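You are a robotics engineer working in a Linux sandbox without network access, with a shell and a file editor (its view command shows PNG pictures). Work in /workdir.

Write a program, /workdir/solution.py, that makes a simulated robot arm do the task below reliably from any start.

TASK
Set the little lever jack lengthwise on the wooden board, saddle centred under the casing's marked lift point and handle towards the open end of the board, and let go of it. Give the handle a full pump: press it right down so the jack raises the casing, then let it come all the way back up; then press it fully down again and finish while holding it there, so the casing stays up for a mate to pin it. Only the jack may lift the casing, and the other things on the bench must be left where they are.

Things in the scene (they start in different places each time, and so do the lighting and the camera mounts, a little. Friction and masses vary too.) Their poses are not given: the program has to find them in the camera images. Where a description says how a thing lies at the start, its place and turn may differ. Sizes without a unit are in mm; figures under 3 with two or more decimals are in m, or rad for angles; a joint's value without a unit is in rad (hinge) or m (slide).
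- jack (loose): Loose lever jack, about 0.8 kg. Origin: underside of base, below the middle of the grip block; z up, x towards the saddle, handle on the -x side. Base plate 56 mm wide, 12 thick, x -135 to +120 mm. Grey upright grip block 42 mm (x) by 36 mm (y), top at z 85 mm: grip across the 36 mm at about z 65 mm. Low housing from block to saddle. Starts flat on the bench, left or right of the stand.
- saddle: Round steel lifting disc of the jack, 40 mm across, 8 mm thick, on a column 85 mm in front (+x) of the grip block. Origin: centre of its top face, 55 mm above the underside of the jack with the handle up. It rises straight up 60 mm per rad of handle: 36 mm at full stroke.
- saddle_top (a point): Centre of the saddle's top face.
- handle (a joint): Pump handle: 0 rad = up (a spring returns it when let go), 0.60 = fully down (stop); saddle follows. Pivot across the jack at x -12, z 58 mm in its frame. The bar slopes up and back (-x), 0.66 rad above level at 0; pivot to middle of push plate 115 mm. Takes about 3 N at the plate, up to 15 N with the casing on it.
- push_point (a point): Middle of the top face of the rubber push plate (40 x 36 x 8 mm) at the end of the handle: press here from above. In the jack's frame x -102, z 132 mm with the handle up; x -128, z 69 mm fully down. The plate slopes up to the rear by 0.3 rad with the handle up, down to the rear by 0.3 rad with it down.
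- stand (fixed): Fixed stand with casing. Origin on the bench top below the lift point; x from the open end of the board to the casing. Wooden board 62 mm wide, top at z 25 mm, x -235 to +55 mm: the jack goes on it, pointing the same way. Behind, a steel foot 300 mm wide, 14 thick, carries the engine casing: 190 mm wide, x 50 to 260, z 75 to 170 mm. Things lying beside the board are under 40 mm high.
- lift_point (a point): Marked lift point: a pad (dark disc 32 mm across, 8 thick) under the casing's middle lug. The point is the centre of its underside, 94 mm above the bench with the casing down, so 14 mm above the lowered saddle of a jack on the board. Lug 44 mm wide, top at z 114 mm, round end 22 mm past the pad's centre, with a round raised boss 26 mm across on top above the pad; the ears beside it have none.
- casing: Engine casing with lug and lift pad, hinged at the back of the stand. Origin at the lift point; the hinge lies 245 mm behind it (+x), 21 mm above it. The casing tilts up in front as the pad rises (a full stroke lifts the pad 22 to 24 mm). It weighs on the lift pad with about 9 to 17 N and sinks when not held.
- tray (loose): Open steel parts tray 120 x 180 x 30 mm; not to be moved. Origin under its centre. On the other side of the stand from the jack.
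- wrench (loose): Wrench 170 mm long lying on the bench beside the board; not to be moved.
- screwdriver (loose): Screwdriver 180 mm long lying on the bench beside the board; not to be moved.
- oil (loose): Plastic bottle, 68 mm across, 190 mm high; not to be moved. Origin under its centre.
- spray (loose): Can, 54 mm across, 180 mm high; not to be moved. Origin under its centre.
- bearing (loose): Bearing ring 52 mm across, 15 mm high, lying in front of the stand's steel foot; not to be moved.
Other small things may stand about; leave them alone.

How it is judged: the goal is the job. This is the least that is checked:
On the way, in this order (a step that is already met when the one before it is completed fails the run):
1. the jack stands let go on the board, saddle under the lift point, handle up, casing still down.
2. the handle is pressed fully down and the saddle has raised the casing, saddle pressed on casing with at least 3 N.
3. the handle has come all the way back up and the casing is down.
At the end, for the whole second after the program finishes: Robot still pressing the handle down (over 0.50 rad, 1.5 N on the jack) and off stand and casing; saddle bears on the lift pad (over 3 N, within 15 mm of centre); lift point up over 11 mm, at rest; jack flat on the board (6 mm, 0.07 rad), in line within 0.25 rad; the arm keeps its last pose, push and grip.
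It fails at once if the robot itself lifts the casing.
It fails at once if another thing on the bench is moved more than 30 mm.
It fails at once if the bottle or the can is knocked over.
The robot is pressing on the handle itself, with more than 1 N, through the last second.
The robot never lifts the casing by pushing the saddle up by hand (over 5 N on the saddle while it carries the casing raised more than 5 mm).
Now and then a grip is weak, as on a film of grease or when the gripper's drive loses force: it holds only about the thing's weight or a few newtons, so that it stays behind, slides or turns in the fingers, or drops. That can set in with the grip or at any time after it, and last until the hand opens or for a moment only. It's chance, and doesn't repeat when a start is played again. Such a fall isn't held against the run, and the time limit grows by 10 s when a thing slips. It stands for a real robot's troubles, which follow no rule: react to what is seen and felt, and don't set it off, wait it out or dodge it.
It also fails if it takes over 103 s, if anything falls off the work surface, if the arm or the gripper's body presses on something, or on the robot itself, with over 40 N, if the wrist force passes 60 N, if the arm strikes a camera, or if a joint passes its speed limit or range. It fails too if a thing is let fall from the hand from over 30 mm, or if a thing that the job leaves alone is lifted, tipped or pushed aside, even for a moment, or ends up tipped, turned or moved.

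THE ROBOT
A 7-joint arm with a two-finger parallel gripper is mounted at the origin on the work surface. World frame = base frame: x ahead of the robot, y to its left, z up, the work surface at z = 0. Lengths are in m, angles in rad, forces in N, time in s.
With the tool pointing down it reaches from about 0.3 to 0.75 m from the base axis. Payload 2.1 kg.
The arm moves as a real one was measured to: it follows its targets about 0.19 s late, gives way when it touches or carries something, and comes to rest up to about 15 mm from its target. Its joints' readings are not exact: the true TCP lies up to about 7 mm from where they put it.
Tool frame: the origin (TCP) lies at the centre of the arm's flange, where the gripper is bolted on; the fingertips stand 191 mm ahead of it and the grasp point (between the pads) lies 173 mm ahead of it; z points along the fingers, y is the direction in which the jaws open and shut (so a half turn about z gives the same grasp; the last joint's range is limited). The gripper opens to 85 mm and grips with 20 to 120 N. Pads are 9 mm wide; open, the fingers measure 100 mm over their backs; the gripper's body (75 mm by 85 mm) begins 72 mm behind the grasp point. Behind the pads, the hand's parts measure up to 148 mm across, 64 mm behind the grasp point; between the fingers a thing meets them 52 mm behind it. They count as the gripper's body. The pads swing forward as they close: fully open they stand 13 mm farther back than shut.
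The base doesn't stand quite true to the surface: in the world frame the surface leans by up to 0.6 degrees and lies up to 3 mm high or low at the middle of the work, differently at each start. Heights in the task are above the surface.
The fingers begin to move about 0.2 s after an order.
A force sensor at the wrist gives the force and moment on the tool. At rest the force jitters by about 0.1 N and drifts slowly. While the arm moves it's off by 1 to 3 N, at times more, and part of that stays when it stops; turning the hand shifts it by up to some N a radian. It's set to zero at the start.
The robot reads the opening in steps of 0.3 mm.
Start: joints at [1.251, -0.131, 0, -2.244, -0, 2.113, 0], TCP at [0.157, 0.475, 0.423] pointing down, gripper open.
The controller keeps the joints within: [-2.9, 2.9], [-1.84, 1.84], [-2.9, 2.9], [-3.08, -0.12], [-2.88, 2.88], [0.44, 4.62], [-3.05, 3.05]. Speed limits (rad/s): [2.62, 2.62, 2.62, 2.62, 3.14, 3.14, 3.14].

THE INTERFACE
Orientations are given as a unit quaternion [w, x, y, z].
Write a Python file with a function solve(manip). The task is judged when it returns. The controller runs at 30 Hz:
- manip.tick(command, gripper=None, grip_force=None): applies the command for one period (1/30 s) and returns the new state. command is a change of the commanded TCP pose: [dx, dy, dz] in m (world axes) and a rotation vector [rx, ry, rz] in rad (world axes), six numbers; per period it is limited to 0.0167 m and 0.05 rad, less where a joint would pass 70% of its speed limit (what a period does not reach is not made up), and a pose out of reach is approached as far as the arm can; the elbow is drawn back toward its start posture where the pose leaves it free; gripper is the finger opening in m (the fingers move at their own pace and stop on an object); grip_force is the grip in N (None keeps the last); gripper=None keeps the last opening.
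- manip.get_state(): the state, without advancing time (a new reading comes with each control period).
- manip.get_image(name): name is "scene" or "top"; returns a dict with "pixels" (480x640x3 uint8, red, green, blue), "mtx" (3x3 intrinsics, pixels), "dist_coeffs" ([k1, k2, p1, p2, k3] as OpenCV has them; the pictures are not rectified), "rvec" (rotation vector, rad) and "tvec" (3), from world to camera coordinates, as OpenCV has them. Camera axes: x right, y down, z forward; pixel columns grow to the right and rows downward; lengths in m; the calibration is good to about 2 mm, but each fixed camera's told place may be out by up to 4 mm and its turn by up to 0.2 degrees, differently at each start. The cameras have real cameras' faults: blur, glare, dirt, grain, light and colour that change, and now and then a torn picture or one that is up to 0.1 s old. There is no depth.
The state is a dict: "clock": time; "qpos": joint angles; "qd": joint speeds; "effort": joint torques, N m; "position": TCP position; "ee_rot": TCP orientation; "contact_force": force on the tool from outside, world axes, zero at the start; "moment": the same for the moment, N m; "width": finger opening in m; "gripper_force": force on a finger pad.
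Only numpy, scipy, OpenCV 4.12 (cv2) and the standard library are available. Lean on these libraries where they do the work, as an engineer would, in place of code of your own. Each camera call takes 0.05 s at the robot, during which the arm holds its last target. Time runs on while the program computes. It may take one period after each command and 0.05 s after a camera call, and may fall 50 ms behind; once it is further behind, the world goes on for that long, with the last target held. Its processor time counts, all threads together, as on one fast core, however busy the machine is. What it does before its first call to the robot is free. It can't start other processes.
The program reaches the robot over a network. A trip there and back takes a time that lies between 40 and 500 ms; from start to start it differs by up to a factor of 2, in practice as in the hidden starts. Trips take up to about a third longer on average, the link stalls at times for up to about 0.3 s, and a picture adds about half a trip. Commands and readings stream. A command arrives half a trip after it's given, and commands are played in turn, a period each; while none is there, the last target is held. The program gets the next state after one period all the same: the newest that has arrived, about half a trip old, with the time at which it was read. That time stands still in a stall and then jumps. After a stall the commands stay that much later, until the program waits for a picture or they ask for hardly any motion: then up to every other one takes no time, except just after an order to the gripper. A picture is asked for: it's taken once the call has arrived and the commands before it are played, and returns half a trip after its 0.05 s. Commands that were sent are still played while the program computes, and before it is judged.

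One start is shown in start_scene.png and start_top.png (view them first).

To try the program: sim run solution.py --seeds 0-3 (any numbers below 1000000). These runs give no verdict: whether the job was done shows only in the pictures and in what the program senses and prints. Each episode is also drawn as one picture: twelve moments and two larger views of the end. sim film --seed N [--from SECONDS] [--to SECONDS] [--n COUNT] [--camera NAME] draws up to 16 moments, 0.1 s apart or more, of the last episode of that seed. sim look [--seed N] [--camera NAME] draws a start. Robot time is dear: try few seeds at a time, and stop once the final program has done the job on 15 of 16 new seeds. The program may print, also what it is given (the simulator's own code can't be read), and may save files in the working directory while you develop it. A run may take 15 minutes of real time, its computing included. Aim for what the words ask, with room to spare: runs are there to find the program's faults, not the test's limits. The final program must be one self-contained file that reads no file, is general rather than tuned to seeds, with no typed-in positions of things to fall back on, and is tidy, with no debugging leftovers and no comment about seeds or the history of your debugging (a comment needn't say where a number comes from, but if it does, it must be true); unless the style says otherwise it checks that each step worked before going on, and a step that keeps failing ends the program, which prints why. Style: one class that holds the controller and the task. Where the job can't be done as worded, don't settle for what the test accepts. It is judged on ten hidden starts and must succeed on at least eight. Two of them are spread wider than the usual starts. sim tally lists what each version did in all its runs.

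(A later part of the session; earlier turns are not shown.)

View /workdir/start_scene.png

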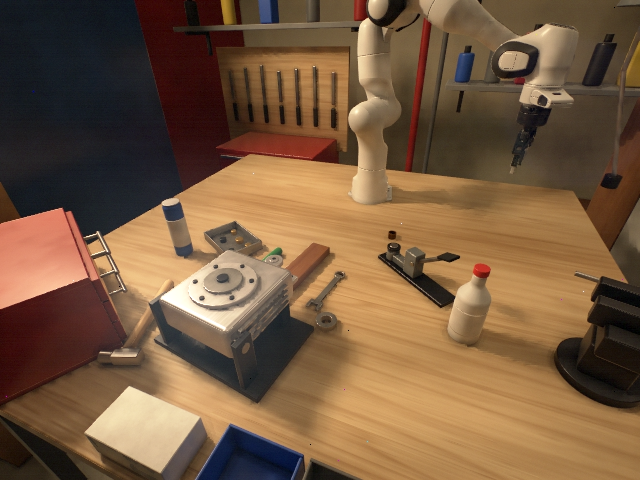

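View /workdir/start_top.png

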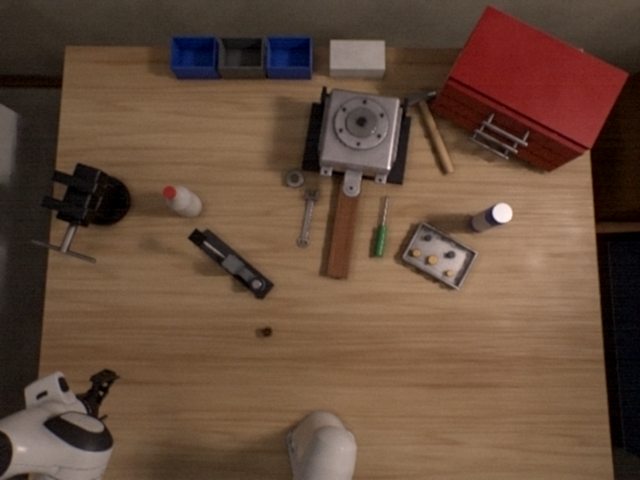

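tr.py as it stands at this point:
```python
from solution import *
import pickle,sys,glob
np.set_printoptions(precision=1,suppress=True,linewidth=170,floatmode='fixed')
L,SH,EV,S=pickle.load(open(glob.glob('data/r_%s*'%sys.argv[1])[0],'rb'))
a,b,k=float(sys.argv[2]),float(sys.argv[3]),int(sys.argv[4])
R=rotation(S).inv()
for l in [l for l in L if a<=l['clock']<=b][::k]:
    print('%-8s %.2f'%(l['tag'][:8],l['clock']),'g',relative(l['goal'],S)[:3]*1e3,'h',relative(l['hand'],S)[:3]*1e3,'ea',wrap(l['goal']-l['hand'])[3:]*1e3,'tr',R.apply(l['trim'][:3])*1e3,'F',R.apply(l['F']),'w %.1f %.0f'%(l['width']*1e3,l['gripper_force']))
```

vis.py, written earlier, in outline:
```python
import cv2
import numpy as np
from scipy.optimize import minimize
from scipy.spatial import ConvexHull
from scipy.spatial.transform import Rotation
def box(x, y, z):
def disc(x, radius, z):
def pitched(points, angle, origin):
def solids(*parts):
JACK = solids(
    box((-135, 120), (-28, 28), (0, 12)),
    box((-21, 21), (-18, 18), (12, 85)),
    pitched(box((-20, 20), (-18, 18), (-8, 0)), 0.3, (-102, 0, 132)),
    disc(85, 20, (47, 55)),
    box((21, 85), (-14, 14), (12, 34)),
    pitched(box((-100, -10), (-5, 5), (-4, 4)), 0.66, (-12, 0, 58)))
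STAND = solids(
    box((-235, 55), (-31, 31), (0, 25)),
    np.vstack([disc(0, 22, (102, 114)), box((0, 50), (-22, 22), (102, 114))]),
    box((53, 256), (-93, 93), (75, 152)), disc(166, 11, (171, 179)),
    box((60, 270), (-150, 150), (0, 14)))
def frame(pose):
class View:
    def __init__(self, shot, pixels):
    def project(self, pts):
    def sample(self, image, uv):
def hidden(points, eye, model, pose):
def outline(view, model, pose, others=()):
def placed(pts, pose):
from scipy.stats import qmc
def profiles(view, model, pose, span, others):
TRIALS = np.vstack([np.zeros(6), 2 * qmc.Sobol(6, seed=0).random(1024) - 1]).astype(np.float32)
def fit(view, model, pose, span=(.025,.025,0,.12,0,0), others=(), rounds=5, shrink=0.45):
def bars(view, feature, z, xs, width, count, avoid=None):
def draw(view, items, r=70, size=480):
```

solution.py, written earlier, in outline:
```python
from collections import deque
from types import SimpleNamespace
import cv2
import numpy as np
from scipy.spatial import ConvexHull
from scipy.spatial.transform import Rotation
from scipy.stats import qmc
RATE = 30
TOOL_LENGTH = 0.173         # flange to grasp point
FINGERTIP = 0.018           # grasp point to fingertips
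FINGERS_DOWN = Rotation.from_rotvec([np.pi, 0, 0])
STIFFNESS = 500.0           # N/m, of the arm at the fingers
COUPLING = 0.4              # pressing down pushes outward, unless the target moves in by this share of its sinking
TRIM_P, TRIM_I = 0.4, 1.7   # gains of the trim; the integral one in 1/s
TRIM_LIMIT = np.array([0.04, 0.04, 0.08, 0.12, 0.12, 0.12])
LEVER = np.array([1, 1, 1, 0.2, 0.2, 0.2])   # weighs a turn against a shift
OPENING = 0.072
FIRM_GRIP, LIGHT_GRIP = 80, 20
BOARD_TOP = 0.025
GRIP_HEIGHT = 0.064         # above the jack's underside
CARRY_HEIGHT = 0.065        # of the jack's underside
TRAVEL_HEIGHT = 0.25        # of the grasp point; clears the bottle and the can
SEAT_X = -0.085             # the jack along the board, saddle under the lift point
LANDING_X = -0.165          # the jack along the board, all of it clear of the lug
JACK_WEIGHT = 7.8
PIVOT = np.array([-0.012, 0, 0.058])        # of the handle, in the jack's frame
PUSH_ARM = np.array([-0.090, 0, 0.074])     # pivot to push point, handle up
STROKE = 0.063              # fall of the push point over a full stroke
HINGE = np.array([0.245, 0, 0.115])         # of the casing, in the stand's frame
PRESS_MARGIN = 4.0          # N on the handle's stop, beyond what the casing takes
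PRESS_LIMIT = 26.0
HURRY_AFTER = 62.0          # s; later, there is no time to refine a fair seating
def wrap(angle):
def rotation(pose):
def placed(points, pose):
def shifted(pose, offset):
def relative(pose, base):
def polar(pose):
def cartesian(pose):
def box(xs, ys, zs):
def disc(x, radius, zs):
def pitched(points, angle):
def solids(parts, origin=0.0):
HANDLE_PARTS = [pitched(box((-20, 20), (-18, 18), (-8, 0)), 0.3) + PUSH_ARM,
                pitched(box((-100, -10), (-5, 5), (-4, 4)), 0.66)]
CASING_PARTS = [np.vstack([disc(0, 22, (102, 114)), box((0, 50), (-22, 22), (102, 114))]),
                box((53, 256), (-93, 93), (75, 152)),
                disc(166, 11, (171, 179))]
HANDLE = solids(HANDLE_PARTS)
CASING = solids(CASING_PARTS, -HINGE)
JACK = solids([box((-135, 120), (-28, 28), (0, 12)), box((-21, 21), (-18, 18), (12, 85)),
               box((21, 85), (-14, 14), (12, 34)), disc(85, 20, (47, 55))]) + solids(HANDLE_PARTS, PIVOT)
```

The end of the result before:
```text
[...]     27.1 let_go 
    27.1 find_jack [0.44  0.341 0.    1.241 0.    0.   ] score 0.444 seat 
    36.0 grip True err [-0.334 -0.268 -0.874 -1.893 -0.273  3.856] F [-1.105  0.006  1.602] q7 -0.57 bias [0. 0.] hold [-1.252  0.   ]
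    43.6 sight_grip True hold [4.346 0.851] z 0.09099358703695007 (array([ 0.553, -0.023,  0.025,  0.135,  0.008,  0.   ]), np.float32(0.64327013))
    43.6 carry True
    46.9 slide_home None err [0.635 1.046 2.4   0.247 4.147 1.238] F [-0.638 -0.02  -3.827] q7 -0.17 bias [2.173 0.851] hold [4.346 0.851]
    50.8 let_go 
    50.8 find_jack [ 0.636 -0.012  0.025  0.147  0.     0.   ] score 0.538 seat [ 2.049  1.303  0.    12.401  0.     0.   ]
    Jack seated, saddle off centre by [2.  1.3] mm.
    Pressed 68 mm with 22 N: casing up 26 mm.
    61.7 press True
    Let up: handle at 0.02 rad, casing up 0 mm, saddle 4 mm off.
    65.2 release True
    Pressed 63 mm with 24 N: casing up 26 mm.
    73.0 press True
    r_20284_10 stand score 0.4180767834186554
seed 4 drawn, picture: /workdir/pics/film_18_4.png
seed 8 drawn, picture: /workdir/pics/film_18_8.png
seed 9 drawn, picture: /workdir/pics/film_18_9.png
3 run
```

```bash
cd /workdir; python3 tr.py 20284 9.5 11.6 2; echo; python3 tr.py 20284 22.3 24.2 2; echo; python3 tr.py 20284 35.5 37.5 3; echo; python3 tr.py 20284 65 73 8
cat > t7.py <<'E'
from solution import *
import pickle,glob,sys
from vis import sheet
np.set_printoptions(precision=3,suppress=True,linewidth=170)
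def draw(shot,v,items,r=60,size=480):
    c=project(v,items[0][1][None,:3]+[0,0,.04])[0]; k=size/(2*r)
    M=np.array([[k,0,size/2-k*c[0]],[0,k,size/2-k*c[1]]])
    im=cv2.warpAffine(np.ascontiguousarray(shot['pixels'][:,:,::-1]),M,(size,size),flags=cv2.INTER_CUBIC)
    for n,(m,p) in enumerate(items):
        for uv in project(v,placed(outline(v,m,p,[o for o in items if o[0] is not m])[0],p)):
            cv2.circle(im,tuple(((M@[*uv,1])*8).round().astype(int)),6,[(0,255,0),(255,255,0),(255,0,255)][n],-1,cv2.LINE_AA,3)
    return im
if __name__=='__main__':
  T=[]
  for f in sorted(glob.glob('data/r_*')):
    L,SH,EV,S=pickle.load(open(f,'rb'))
    for e in EV:
        if e[0]=='sight_grip':
            _,shot,c=SH[e[3]-1];v=make_view([shot],c)
            hand=[l for l in L if l['clock']<=e[1]][-1]['hand'];sc=[(STAND,S),(HAND,hand)]
            p0=np.r_[hand[:2],BOARD_TOP,hand[3],0,0]
            a=fit([v],JACK,p0,(.018,.015,0,.03,.06,0),sc,7,.55);b=fit([v],JACK,p0,(.018,.015,0,.03,0,0),sc,7,.55)
            print(f,relative(hand,a[0])[:2]*1e3,a[0][4].round(3),a[1],relative(hand,b[0])[:2]*1e3,b[1])
            T.append(draw(shot,v,[(JACK,b[0])]+sc))
  sheet('a',T[-12:])
E
python3 t7.py
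```

View /workdir/pics/a.png

```text
grip     9.50 g [-244.2  378.7   64.0] h [-245.4  379.3   64.5] ea [ 0.9  3.9 -6.4] tr [ 2.4  4.0 -1.6] F [-0.1 -0.1 -0.2] w 72.0 0
grip     9.57 g [-244.2  378.7   64.0] h [-245.3  379.4   64.3] ea [ 0.8  3.9 -6.7] tr [ 2.4  3.9 -1.6] F [-0.0 -0.2 -0.2] w 72.0 0
grip     9.62 g [-244.2  378.7   64.0] h [-245.3  379.6   64.3] ea [ 0.7  4.0 -6.8] tr [ 2.3  3.9 -1.6] F [-0.0 -0.1 -0.2] w 69.5 0
grip     9.70 g [-244.2  378.7   64.0] h [-245.4  379.8   64.3] ea [ 0.4  4.2 -7.0] tr [ 2.4  3.9 -1.6] F [-0.0 -0.1 -0.2] w 58.7 0
grip     9.77 g [-244.2  378.7   64.0] h [-245.6  380.0   64.3] ea [ 0.0  4.3 -7.2] tr [ 2.4  3.9 -1.6] F [ 0.0 -0.1 -0.2] w 48.6 0
grip     9.83 g [-244.2  378.7   64.0] h [-245.7  380.2   64.3] ea [-0.3  4.4 -7.4] tr [ 2.3  3.9 -1.6] F [-0.3 -0.0  0.4] w 38.6 1
grip     9.88 g [-244.2  378.7   64.0] h [-245.2  380.8   65.0] ea [-2.1  5.7 -6.0] tr [ 1.5  2.9 -1.6] F [-1.1 -1.6  6.3] w 33.9 82
grip     9.97 g [-244.2  378.7   64.0] h [-245.1  381.0   64.8] ea [-2.6  5.5 -6.0] tr [ 1.0  2.2 -1.6] F [-1.4 -1.9  6.3] w 33.9 83
grip     10.03 g [-244.2  378.7   64.0] h [-245.1  381.0   64.8] ea [-2.7  5.5 -6.0] tr [ 1.0  2.5 -1.6] F [-1.0 -0.6  1.2] w 33.9 83
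grip     10.10 g [-244.2  378.7   64.0] h [-245.0  380.9   64.8] ea [-3.1  5.5 -5.7] tr [ 0.8  2.7 -1.6] F [-0.8 -0.3  1.2] w 33.9 83
carry    10.17 g [-244.2  378.7   65.1] h [-245.0  380.9   64.8] ea [-3.5  5.4 -5.5] tr [ 1.4  2.2 13.7] F [-0.3 -0.1  0.2] w 34.2 71
carry    10.23 g [-244.2  378.7   68.4] h [-245.1  380.9   64.7] ea [-4.3  5.1 -5.2] tr [ 1.7  1.8 13.6] F [-0.1  0.0 -0.4] w 34.7 54
carry    10.29 g [-244.2  378.7   73.5] h [-245.1  380.8   64.7] ea [-5.1  4.9 -4.9] tr [ 1.9  1.6 13.5] F [-0.3  0.1 -0.2] w 34.7 53
carry    10.37 g [-244.2  378.7   80.2] h [-244.8  380.9   65.0] ea [-6.6  4.8 -3.7] tr [ 1.9  1.3 13.6] F [-0.3 -0.1 -1.8] w 34.7 52
carry    10.43 g [-244.2  378.7   88.1] h [-244.3  380.8   65.4] ea [-7.8  5.2 -2.4] tr [ 1.8  1.1 13.6] F [-0.3 -0.2 -3.7] w 34.7 51
carry    10.50 g [-244.2  378.7   96.5] h [-243.5  381.0   66.7] ea [-8.8  6.8 -0.4] tr [ 1.6  0.8 13.7] F [-0.6 -0.1 -4.2] w 34.7 50
carry    10.57 g [-244.2  378.7  104.9] h [-242.7  381.3   69.0] ea [-9.0  8.5  1.1] tr [ 1.2  0.4 13.5] F [-0.9  0.1 -4.3] w 34.7 46
carry    10.62 g [-244.2  378.7  112.7] h [-242.3  381.5   72.4] ea [-8.9  8.6  1.2] tr [ 0.8  0.0 13.8] F [-0.9  0.0 -4.4] w 34.7 42
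carry    10.70 g [-244.2  378.7  119.5] h [-241.9  382.0   79.2] ea [-8.5  8.1  0.7] tr [ 0.4 -0.4 14.1] F [-1.0 -0.1 -4.7] w 34.7 35
carry    10.77 g [-244.2  378.7  124.6] h [-241.5  382.5   87.2] ea [-7.9  7.8  0.0] tr [-0.0 -1.0 13.8] F [-1.1 -0.2 -4.3] w 33.6 49
carry    10.83 g [-244.2  378.7  127.9] h [-241.2  382.8   96.1] ea [-7.1  7.5 -0.7] tr [-0.4 -1.6 14.0] F [-0.7 -0.2 -3.7] w 32.8 52
carry    10.90 g [-244.2  378.7  129.0] h [-241.1  383.0  105.4] ea [-6.3  7.5 -1.1] tr [-0.9 -2.2 13.8] F [ 0.0 -0.4 -3.0] w 30.6 51
let_go   10.97 g [-244.2  378.7  110.3] h [-240.0  383.2  115.3] ea [-5.4 10.3  0.7] tr [-0.6 -2.2 32.4] F [ 0.4 -0.7 -0.8] w 14.5 0
let_go   11.03 g [-244.2  378.7  110.3] h [-239.0  383.1  123.8] ea [-4.4 13.3  2.6] tr [-0.0 -1.7 32.4] F [ 0.2 -0.1  0.3] w 1.4 0
let_go   11.10 g [-244.2  378.7  110.3] h [-238.4  382.5  132.7] ea [-3.3 16.5  4.6] tr [ 0.0 -1.0 32.5] F [0.1 0.8 0.5] w 0.0 0
let_go   11.17 g [-244.2  378.7  110.3] h [-238.3  381.9  138.0] ea [-2.4 18.3  6.0] tr [-0.1 -0.7 32.5] F [-0.2  0.5  1.1] w 0.0 0
let_go   11.23 g [-244.2  378.7  110.3] h [-238.3  381.3  140.8] ea [-1.7 18.9  6.8] tr [-0.1 -0.9 32.5] F [-0.0 -0.4  0.8] w 0.0 0
let_go   11.30 g [-244.2  378.7  110.3] h [-238.5  381.0  141.4] ea [-1.2 17.9  6.8] tr [ 0.1 -1.2 32.5] F [ 0.2 -0.3  0.3] w 3.6 0
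let_go   11.37 g [-244.2  378.7  110.3] h [-239.2  380.7  141.2] ea [-0.9 15.5  5.9] tr [ 0.1 -1.3 32.5] F [ 0.1 -0.3  0.1] w 13.3 0
let_go   11.43 g [-244.2  378.7  110.3] h [-240.1  380.7  140.9] ea [-0.8 12.9  4.7] tr [ 0.1 -1.4 32.5] F [ 0.1 -0.4 -0.2] w 23.4 0
let_go   11.50 g [-244.2  378.7  110.3] h [-241.0  380.7  140.7] ea [-1.0 10.4  3.6] tr [ 0.1 -1.5 32.5] F [ 0.0 -0.4  0.1] w 33.4 0
let_go   11.57 g [-244.2  378.7  110.3] h [-241.7  380.6  140.4] ea [-1.2  8.2  2.5] tr [ 0.0 -1.6 32.5] F [-0.1 -0.5  0.2] w 43.4 0

grip     22.30 g [-240.3  378.4   64.0] h [-241.2  377.8   65.7] ea [0.2 1.2 0.8] tr [ 2.9  1.8 -0.2] F [-0.1  0.0 -0.2] w 71.4 0
grip     22.37 g [-240.3  378.4   64.0] h [-241.2  377.8   65.7] ea [0.1 1.1 0.9] tr [ 2.8  1.8 -0.2] F [-0.1  0.0 -0.3] w 62.3 0
grip     22.43 g [-240.3  378.4   64.0] h [-241.2  377.8   65.7] ea [0.0 1.0 1.0] tr [ 2.9  1.8 -0.2] F [-0.0 -0.0 -0.3] w 53.7 0
grip     22.50 g [-240.3  378.4   64.0] h [-241.2  377.8   65.7] ea [-0.0  0.9  1.2] tr [ 2.9  1.8 -0.2] F [ 0.0  0.0 -0.3] w 42.3 0
grip     22.56 g [-240.3  378.4   64.0] h [-240.8  378.4   66.1] ea [-0.9  1.7  2.7] tr [ 2.7  1.8 -0.2] F [-0.6 -0.2 -0.1] w 34.2 65
grip     22.63 g [-240.3  378.4   64.0] h [-240.3  378.5   66.3] ea [-0.6  2.2  3.5] tr [ 2.5  1.8 -0.2] F [-0.5 -0.0 -0.6] w 33.9 83
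grip     22.69 g [-240.3  378.4   64.0] h [-240.3  378.5   66.3] ea [-0.6  2.2  3.5] tr [ 2.3  1.6 -0.2] F [-0.3 -0.2  0.2] w 33.9 84
grip     22.77 g [-240.3  378.4   64.0] h [-240.3  378.5   66.2] ea [-0.2  2.2  3.5] tr [ 2.1  1.4 -0.2] F [-0.6 -0.5  0.9] w 33.9 83
carry    22.82 g [-240.3  378.4   65.1] h [-240.3  378.4   66.1] ea [-0.0  2.0  3.4] tr [ 2.3  1.5 14.7] F [-0.1 -0.4  1.0] w 35.0 44
carry    22.90 g [-240.3  378.4   68.4] h [-240.2  378.4   66.0] ea [0.4 1.9 3.5] tr [ 2.4  1.6 14.3] F [-0.1 -0.4  1.2] w 35.0 34
carry    22.96 g [-240.3  378.4   73.5] h [-240.2  378.4   66.0] ea [0.4 1.9 3.5] tr [ 2.4  1.6 14.1] F [-0.3 -0.1  0.5] w 35.3 33
carry    23.03 g [-240.3  378.4   80.2] h [-240.2  378.4   66.0] ea [0.4 1.8 3.6] tr [ 2.4  1.6 14.0] F [-0.3 -0.1  0.5] w 35.3 33
carry    23.09 g [-240.3  378.4   88.1] h [-240.1  378.5   66.2] ea [0.4 2.1 3.8] tr [ 2.4  1.6 14.5] F [-0.6 -0.4 -0.0] w 35.3 33
carry    23.17 g [-240.3  378.4   96.5] h [-239.4  378.9   66.8] ea [0.3 3.4 4.7] tr [ 2.2  1.5 14.5] F [-1.0 -0.8 -1.6] w 35.3 32
carry    23.23 g [-240.3  378.4  104.9] h [-238.5  379.5   68.0] ea [0.3 5.4 5.9] tr [ 1.8  1.3 14.5] F [-1.4 -0.7 -2.7] w 35.3 31
carry    23.30 g [-240.3  378.4  112.7] h [-237.9  380.0   70.1] ea [0.0 5.8 6.3] tr [ 1.3  0.9 14.5] F [-1.3 -0.4 -3.0] w 35.3 29
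carry    23.36 g [-240.3  378.4  119.5] h [-237.6  380.4   73.1] ea [-0.4  5.1  6.1] tr [ 0.8  0.6 14.5] F [-1.0 -0.4 -3.1] w 35.0 27
carry    23.43 g [-240.3  378.4  124.6] h [-237.1  381.0   79.1] ea [-1.0  3.8  5.8] tr [ 0.3  0.1 14.9] F [-1.1 -0.2 -3.1] w 35.0 23
carry    23.49 g [-240.3  378.4  127.9] h [-236.6  381.5   85.5] ea [-1.5  3.1  5.9] tr [-0.2 -0.4 14.2] F [-1.2  0.1 -2.6] w 34.7 30
carry    23.57 g [-240.3  378.4  129.0] h [-236.0  381.9   95.1] ea [-1.9  2.5  6.3] tr [-0.9 -0.9 14.4] F [-0.9  0.1 -1.7] w 34.2 33
let_go   23.63 g [-240.3  378.4  129.0] h [-235.7  382.1  104.3] ea [-2.0  2.1  6.8] tr [-1.0 -0.7 13.0] F [-0.8  0.2 -1.8] w 32.8 33
let_go   23.70 g [-240.3  378.4  108.9] h [-235.5  382.4  113.9] ea [-2.2  2.7  7.6] tr [-0.8  0.0 32.6] F [-0.5  0.5 -1.4] w 17.5 0
let_go   23.76 g [-240.3  378.4  108.9] h [-234.5  382.6  122.4] ea [-1.6  5.9 10.2] tr [-0.5  0.4 33.3] F [-0.1  0.7 -0.2] w 3.3 0
let_go   23.83 g [-240.3  378.4  108.9] h [-233.5  382.0  131.7] ea [-0.2  9.0 13.1] tr [-0.2  0.6 33.5] F [0.2 0.4 0.1] w 0.0 0
let_go   23.89 g [-240.3  378.4  108.9] h [-233.3  381.4  136.9] ea [ 0.9 10.8 14.7] tr [ 0.2  0.5 33.6] F [ 0.5 -0.0  0.1] w 0.0 0
let_go   23.97 g [-240.3  378.4  108.9] h [-233.2  380.8  140.8] ea [ 1.8 11.9 15.8] tr [ 0.3  0.1 33.6] F [ 0.4 -0.4  0.1] w 0.0 0
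let_go   24.03 g [-240.3  378.4  108.9] h [-233.0  380.7  141.7] ea [ 2.1 12.5 16.3] tr [ 0.3 -0.0 33.6] F [ 0.2 -0.4  0.3] w 0.0 0
let_go   24.10 g [-240.3  378.4  108.9] h [-233.4  380.5  141.5] ea [ 2.1 11.4 15.7] tr [ 0.2 -0.1 33.6] F [ 0.1 -0.3  0.1] w 0.6 0
let_go   24.17 g [-240.3  378.4  108.9] h [-233.8  380.2  141.4] ea [ 2.1  9.9 14.8] tr [ 0.1 -0.2 33.6] F [-0.1 -0.3 -0.3] w 9.7 0

grip     35.50 g [-229.6  376.1   64.0] h [-229.8  375.5   64.3] ea [-1.0 -1.7  2.1] tr [ 3.4  2.5 -1.5] F [-0.2  0.1 -0.0] w 72.0 0
grip     35.60 g [-229.6  376.1   64.0] h [-229.7  375.4   64.3] ea [-1.0 -1.8  2.3] tr [ 3.3  2.5 -1.5] F [-0.2  0.0 -0.1] w 58.7 0
grip     35.70 g [-229.6  376.1   64.0] h [-229.6  375.3   64.3] ea [-0.9 -1.8  2.4] tr [ 2.6  2.8 -1.5] F [-1.7  0.8  1.3] w 43.6 4
grip     35.80 g [-229.6  376.1   64.0] h [-229.3  376.4   65.0] ea [-2.0 -0.2  3.8] tr [ 1.4  3.2 -1.5] F [-1.9  0.9  0.5] w 33.9 83
grip     35.90 g [-229.6  376.1   64.0] h [-229.2  376.4   64.9] ea [-1.9 -0.3  3.9] tr [ 1.8  2.8 -1.5] F [-0.5  0.1  2.0] w 33.9 83
carry    36.00 g [-229.6  376.1   64.3] h [-229.2  376.4   64.9] ea [-1.9 -0.3  3.9] tr [ 1.6  2.7 13.9] F [-1.1 -0.1  1.8] w 33.9 83
carry    36.10 g [-229.6  376.1   68.4] h [-229.2  376.4   64.9] ea [-1.9 -0.3  3.9] tr [ 1.8  2.6 13.7] F [-1.0 -0.4  1.9] w 33.9 83
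carry    36.20 g [-229.6  376.1   76.7] h [-229.2  376.4   64.9] ea [-1.9 -0.3  3.9] tr [ 1.8  2.6 13.5] F [-1.1 -0.4  2.0] w 33.9 84
carry    36.29 g [-229.6  376.1   88.1] h [-229.1  376.5   65.1] ea [-2.0 -0.0  4.2] tr [ 1.7  2.5 13.7] F [-0.9 -0.1 -2.1] w 33.9 83
carry    36.40 g [-229.6  376.1  100.7] h [-228.9  376.5   65.2] ea [-1.9  0.3  4.5] tr [ 1.6  2.4 13.7] F [-0.5  0.1 -5.9] w 33.9 82
carry    36.45 g [-229.6  376.1  112.7] h [-228.5  376.5   65.6] ea [-1.7  0.8  5.0] tr [ 1.4  2.4 13.6] F [-0.4 -0.1 -7.1] w 33.9 82
carry    36.45 g [-229.6  376.1  122.3] h [-228.5  376.5   65.6] ea [-1.7  0.8  5.0] tr [ 1.4  2.4 13.6] F [-0.4 -0.1 -7.1] w 33.9 82
carry    36.70 g [-229.6  376.1  127.9] h [-226.1  376.7   82.9] ea [-0.4 -2.3  4.9] tr [ 0.3  2.3 14.1] F [-0.4 -0.1 -8.3] w 33.9 82
carry    36.79 g [-229.6  376.1  129.0] h [-224.9  377.2   92.1] ea [-0.3  1.0  7.8] tr [-0.9  2.0 13.9] F [ 0.6  0.4 -6.5] w 33.9 83
carry    36.90 g [-229.6  376.1  129.0] h [-224.9  377.0  100.7] ea [-0.3  0.9  8.6] tr [-1.9  1.8 13.9] F [ 0.5  0.2 -6.8] w 33.9 83
carry    37.00 g [-229.6  376.1  129.0] h [-225.4  376.6  108.8] ea [-0.2 -1.4  7.9] tr [-2.5  1.8 14.0] F [ 0.2 -0.1 -6.6] w 33.9 82
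carry    37.10 g [-229.6  375.7  129.0] h [-225.5  376.5  116.9] ea [-1.1 -1.5  8.6] tr [-3.2  1.8 13.9] F [-0.1 -0.2 -6.5] w 33.9 82
carry    37.20 g [-229.5  368.6  129.0] h [-225.7  376.5  123.0] ea [-12.4  -0.0  10.1] tr [-3.8  1.7 14.4] F [-0.2  0.2 -6.2] w 33.9 82
carry    37.29 g [-229.6  354.3  129.0] h [-226.1  376.4  125.9] ea [-35.4  -0.0  10.4] tr [-4.3  1.7 15.3] F [-0.1  0.2 -6.3] w 33.9 82
carry    37.40 g [-230.4  335.4  129.0] h [-226.5  376.4  126.4] ea [-66.1  -1.0   9.8] tr [-4.8  1.7 15.8] F [ 0.1  0.2 -6.4] w 33.9 82
carry    37.49 g [-232.1  315.1  129.0] h [-226.8  376.1  126.3] ea [-99.2  -2.2   9.1] tr [-5.1  1.7 16.3] F [ 0.1  0.2 -6.9] w 33.9 82

release  65.01 g [-182.8   -1.3  201.4] h [-182.5    1.4  197.7] ea [-2.6 -6.0 -6.9] tr [-7.5 -1.1  2.6] F [-0.2  0.3  1.2] w 0.0 0
press    66.03 g [-182.8   -1.3  201.0] h [-182.7   -0.6  198.6] ea [-0.7 -4.9 -3.5] tr [-7.7 -1.5  3.8] F [-0.1  0.1  0.3] w 0.0 0
press    66.34 g [-182.8   -1.3  195.1] h [-182.7   -0.6  198.6] ea [-0.7 -4.9 -3.4] tr [-7.7 -1.5  4.5] F [-0.1  0.3  0.3] w 0.0 0
press    66.61 g [-182.8   -1.3  193.0] h [-182.7   -0.6  198.7] ea [-0.5 -4.9 -3.3] tr [-7.7 -1.8  3.8] F [0.0 0.3 0.4] w 0.0 0
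press    66.88 g [-182.8   -1.3  193.0] h [-183.7   -0.6  197.7] ea [-0.2 -7.2 -2.9] tr [-7.4 -2.1  3.3] F [-0.0  0.1  0.3] w 0.0 0
press    67.14 g [-182.8   -1.3  193.0] h [-184.5   -0.8  197.0] ea [ 0.1 -9.0 -2.2] tr [-6.4 -2.3  0.8] F [-0.1  0.2  0.2] w 0.0 0
press    67.41 g [-182.8   -1.3  193.0] h [-185.2   -0.9  196.2] ea [  0.2 -10.7  -2.1] tr [-5.3 -2.5 -0.7] F [0.3 0.3 0.3] w 0.0 0
press    67.67 g [-182.8   -1.3  193.0] h [-186.4   -0.8  195.0] ea [  0.3 -13.3  -2.4] tr [-3.4 -2.8 -1.4] F [0.0 0.3 0.4] w 0.0 0
press    67.94 g [-182.8   -1.3  193.0] h [-185.5   -0.9  194.4] ea [ 0.3 -8.2 -1.4] tr [-2.1 -3.0 -1.9] F [0.1 0.4 0.3] w 0.0 0
press    68.20 g [-182.8   -1.3  190.7] h [-184.2   -1.2  194.1] ea [ 0.4 -2.4 -0.2] tr [-1.6 -3.0 -2.4] F [-0.0 -0.1 -0.1] w 0.0 0
press    68.47 g [-182.8   -1.3  181.3] h [-183.5   -1.3  193.7] ea [0.4 0.0 0.3] tr [-1.5 -3.0 -2.7] F [ 0.3 -0.1  0.2] w 0.0 0
press    68.74 g [-182.8   -1.3  172.0] h [-183.1   -1.4  187.0] ea [0.3 1.4 0.7] tr [-1.4 -2.9 -2.5] F [-0.2 -0.1  0.1] w 0.0 0
press    69.01 g [-189.0   -0.2  162.7] h [-184.0   -1.5  178.0] ea [ 0.3 -3.2  0.3] tr [-1.9 -2.8 -2.5] F [-1.1  0.1  2.9] w -0.0 1
press    69.27 g [-194.4    0.1  153.3] h [-185.2   -1.5  173.2] ea [ 0.5 -2.5  0.6] tr [-4.0 -3.1 -2.5] F [-1.7 -0.5  3.8] w -0.0 2
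press    69.54 g [-201.1   -0.1  144.0] h [-192.6   -1.4  160.4] ea [ 1.7 -2.6  1.4] tr [-5.9 -3.2 -2.5] F [-1.7  0.2  3.2] w -0.0 1
press    69.80 g [-205.3    0.3  134.7] h [-193.7   -1.4  158.9] ea [ 2.2 11.0  4.0] tr [-7.1 -1.9 -2.5] F [-1.5  1.3 10.6] w -0.0 6
press    70.04 g [-209.3    0.8  125.3] h [-195.5   -1.3  156.0] ea [ 2.6 24.7  6.6] tr [-7.2 -1.4 -2.5] F [-0.4  0.5 11.8] w -0.0 6
press    70.34 g [-213.4    1.0  116.0] h [-199.0   -1.2  149.0] ea [ 3.6 29.6  7.6] tr [-4.6 -2.4 -2.5] F [ 2.6 -0.7 10.0] w -0.0 5
press    70.60 g [-217.0    1.2  106.7] h [-201.3   -1.2  143.0] ea [ 4.4 27.1  7.2] tr [-1.7 -3.0 -2.5] F [ 2.8 -0.4 10.6] w -0.0 5
press    70.88 g [-220.0    1.3   97.3] h [-204.1   -1.3  133.5] ea [ 5.5 12.4  4.5] tr [ 0.2 -2.8 -2.5] F [ 2.1 -0.0 11.3] w -0.0 5
press    71.14 g [-221.0    1.0   90.8] h [-206.0   -1.3  123.7] ea [6.2 0.2 2.3] tr [ 2.3 -2.6 -2.5] F [ 2.2 -0.2 11.3] w -0.0 5
press    71.41 g [-220.4    0.6   86.0] h [-207.0   -1.3  115.0] ea [ 6.6 -7.4  1.0] tr [ 2.4 -3.9 -2.5] F [ 0.4 -0.6 13.6] w -0.0 9
press    71.67 g [-222.0    1.0   81.2] h [-206.9   -1.4  115.1] ea [ 6.7 -7.1  1.0] tr [-0.4 -2.7 -2.5] F [-1.7  0.8 17.7] w -0.0 9
press    71.93 g [-222.5    1.0   80.0] h [-207.0   -1.4  114.4] ea [ 6.3 -4.9  1.5] tr [-3.7 -1.2 -2.5] F [-3.6  1.2 22.4] w -0.0 12
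data/r_19701_781.pkl [16.231  1.016] 0.017 0.6443343 [17.24   0.888] 0.63613945
data/r_19703_389.pkl [13.037  4.274] 0.023 0.44929665 [12.706  4.429] 0.44361883
data/r_19773_1291.pkl [11.802  8.274] -0.005 0.5861113 [11.736  8.273] 0.58582354
data/r_19864_772.pkl [5.556 5.668] 0.044 0.3818052 [25.455  9.408] 0.36394426
data/r_20201_772.pkl [6.633 6.49 ] 0.018 0.38661227 [6.055 6.471] 0.3907864
data/r_20223_495.pkl [6.473 6.204] 0.074 0.410391 [3.472 5.375] 0.3938907
data/r_20284_10.pkl [4.346 0.851] 0.008 0.64327013 [4.09  0.845] 0.64279765
```

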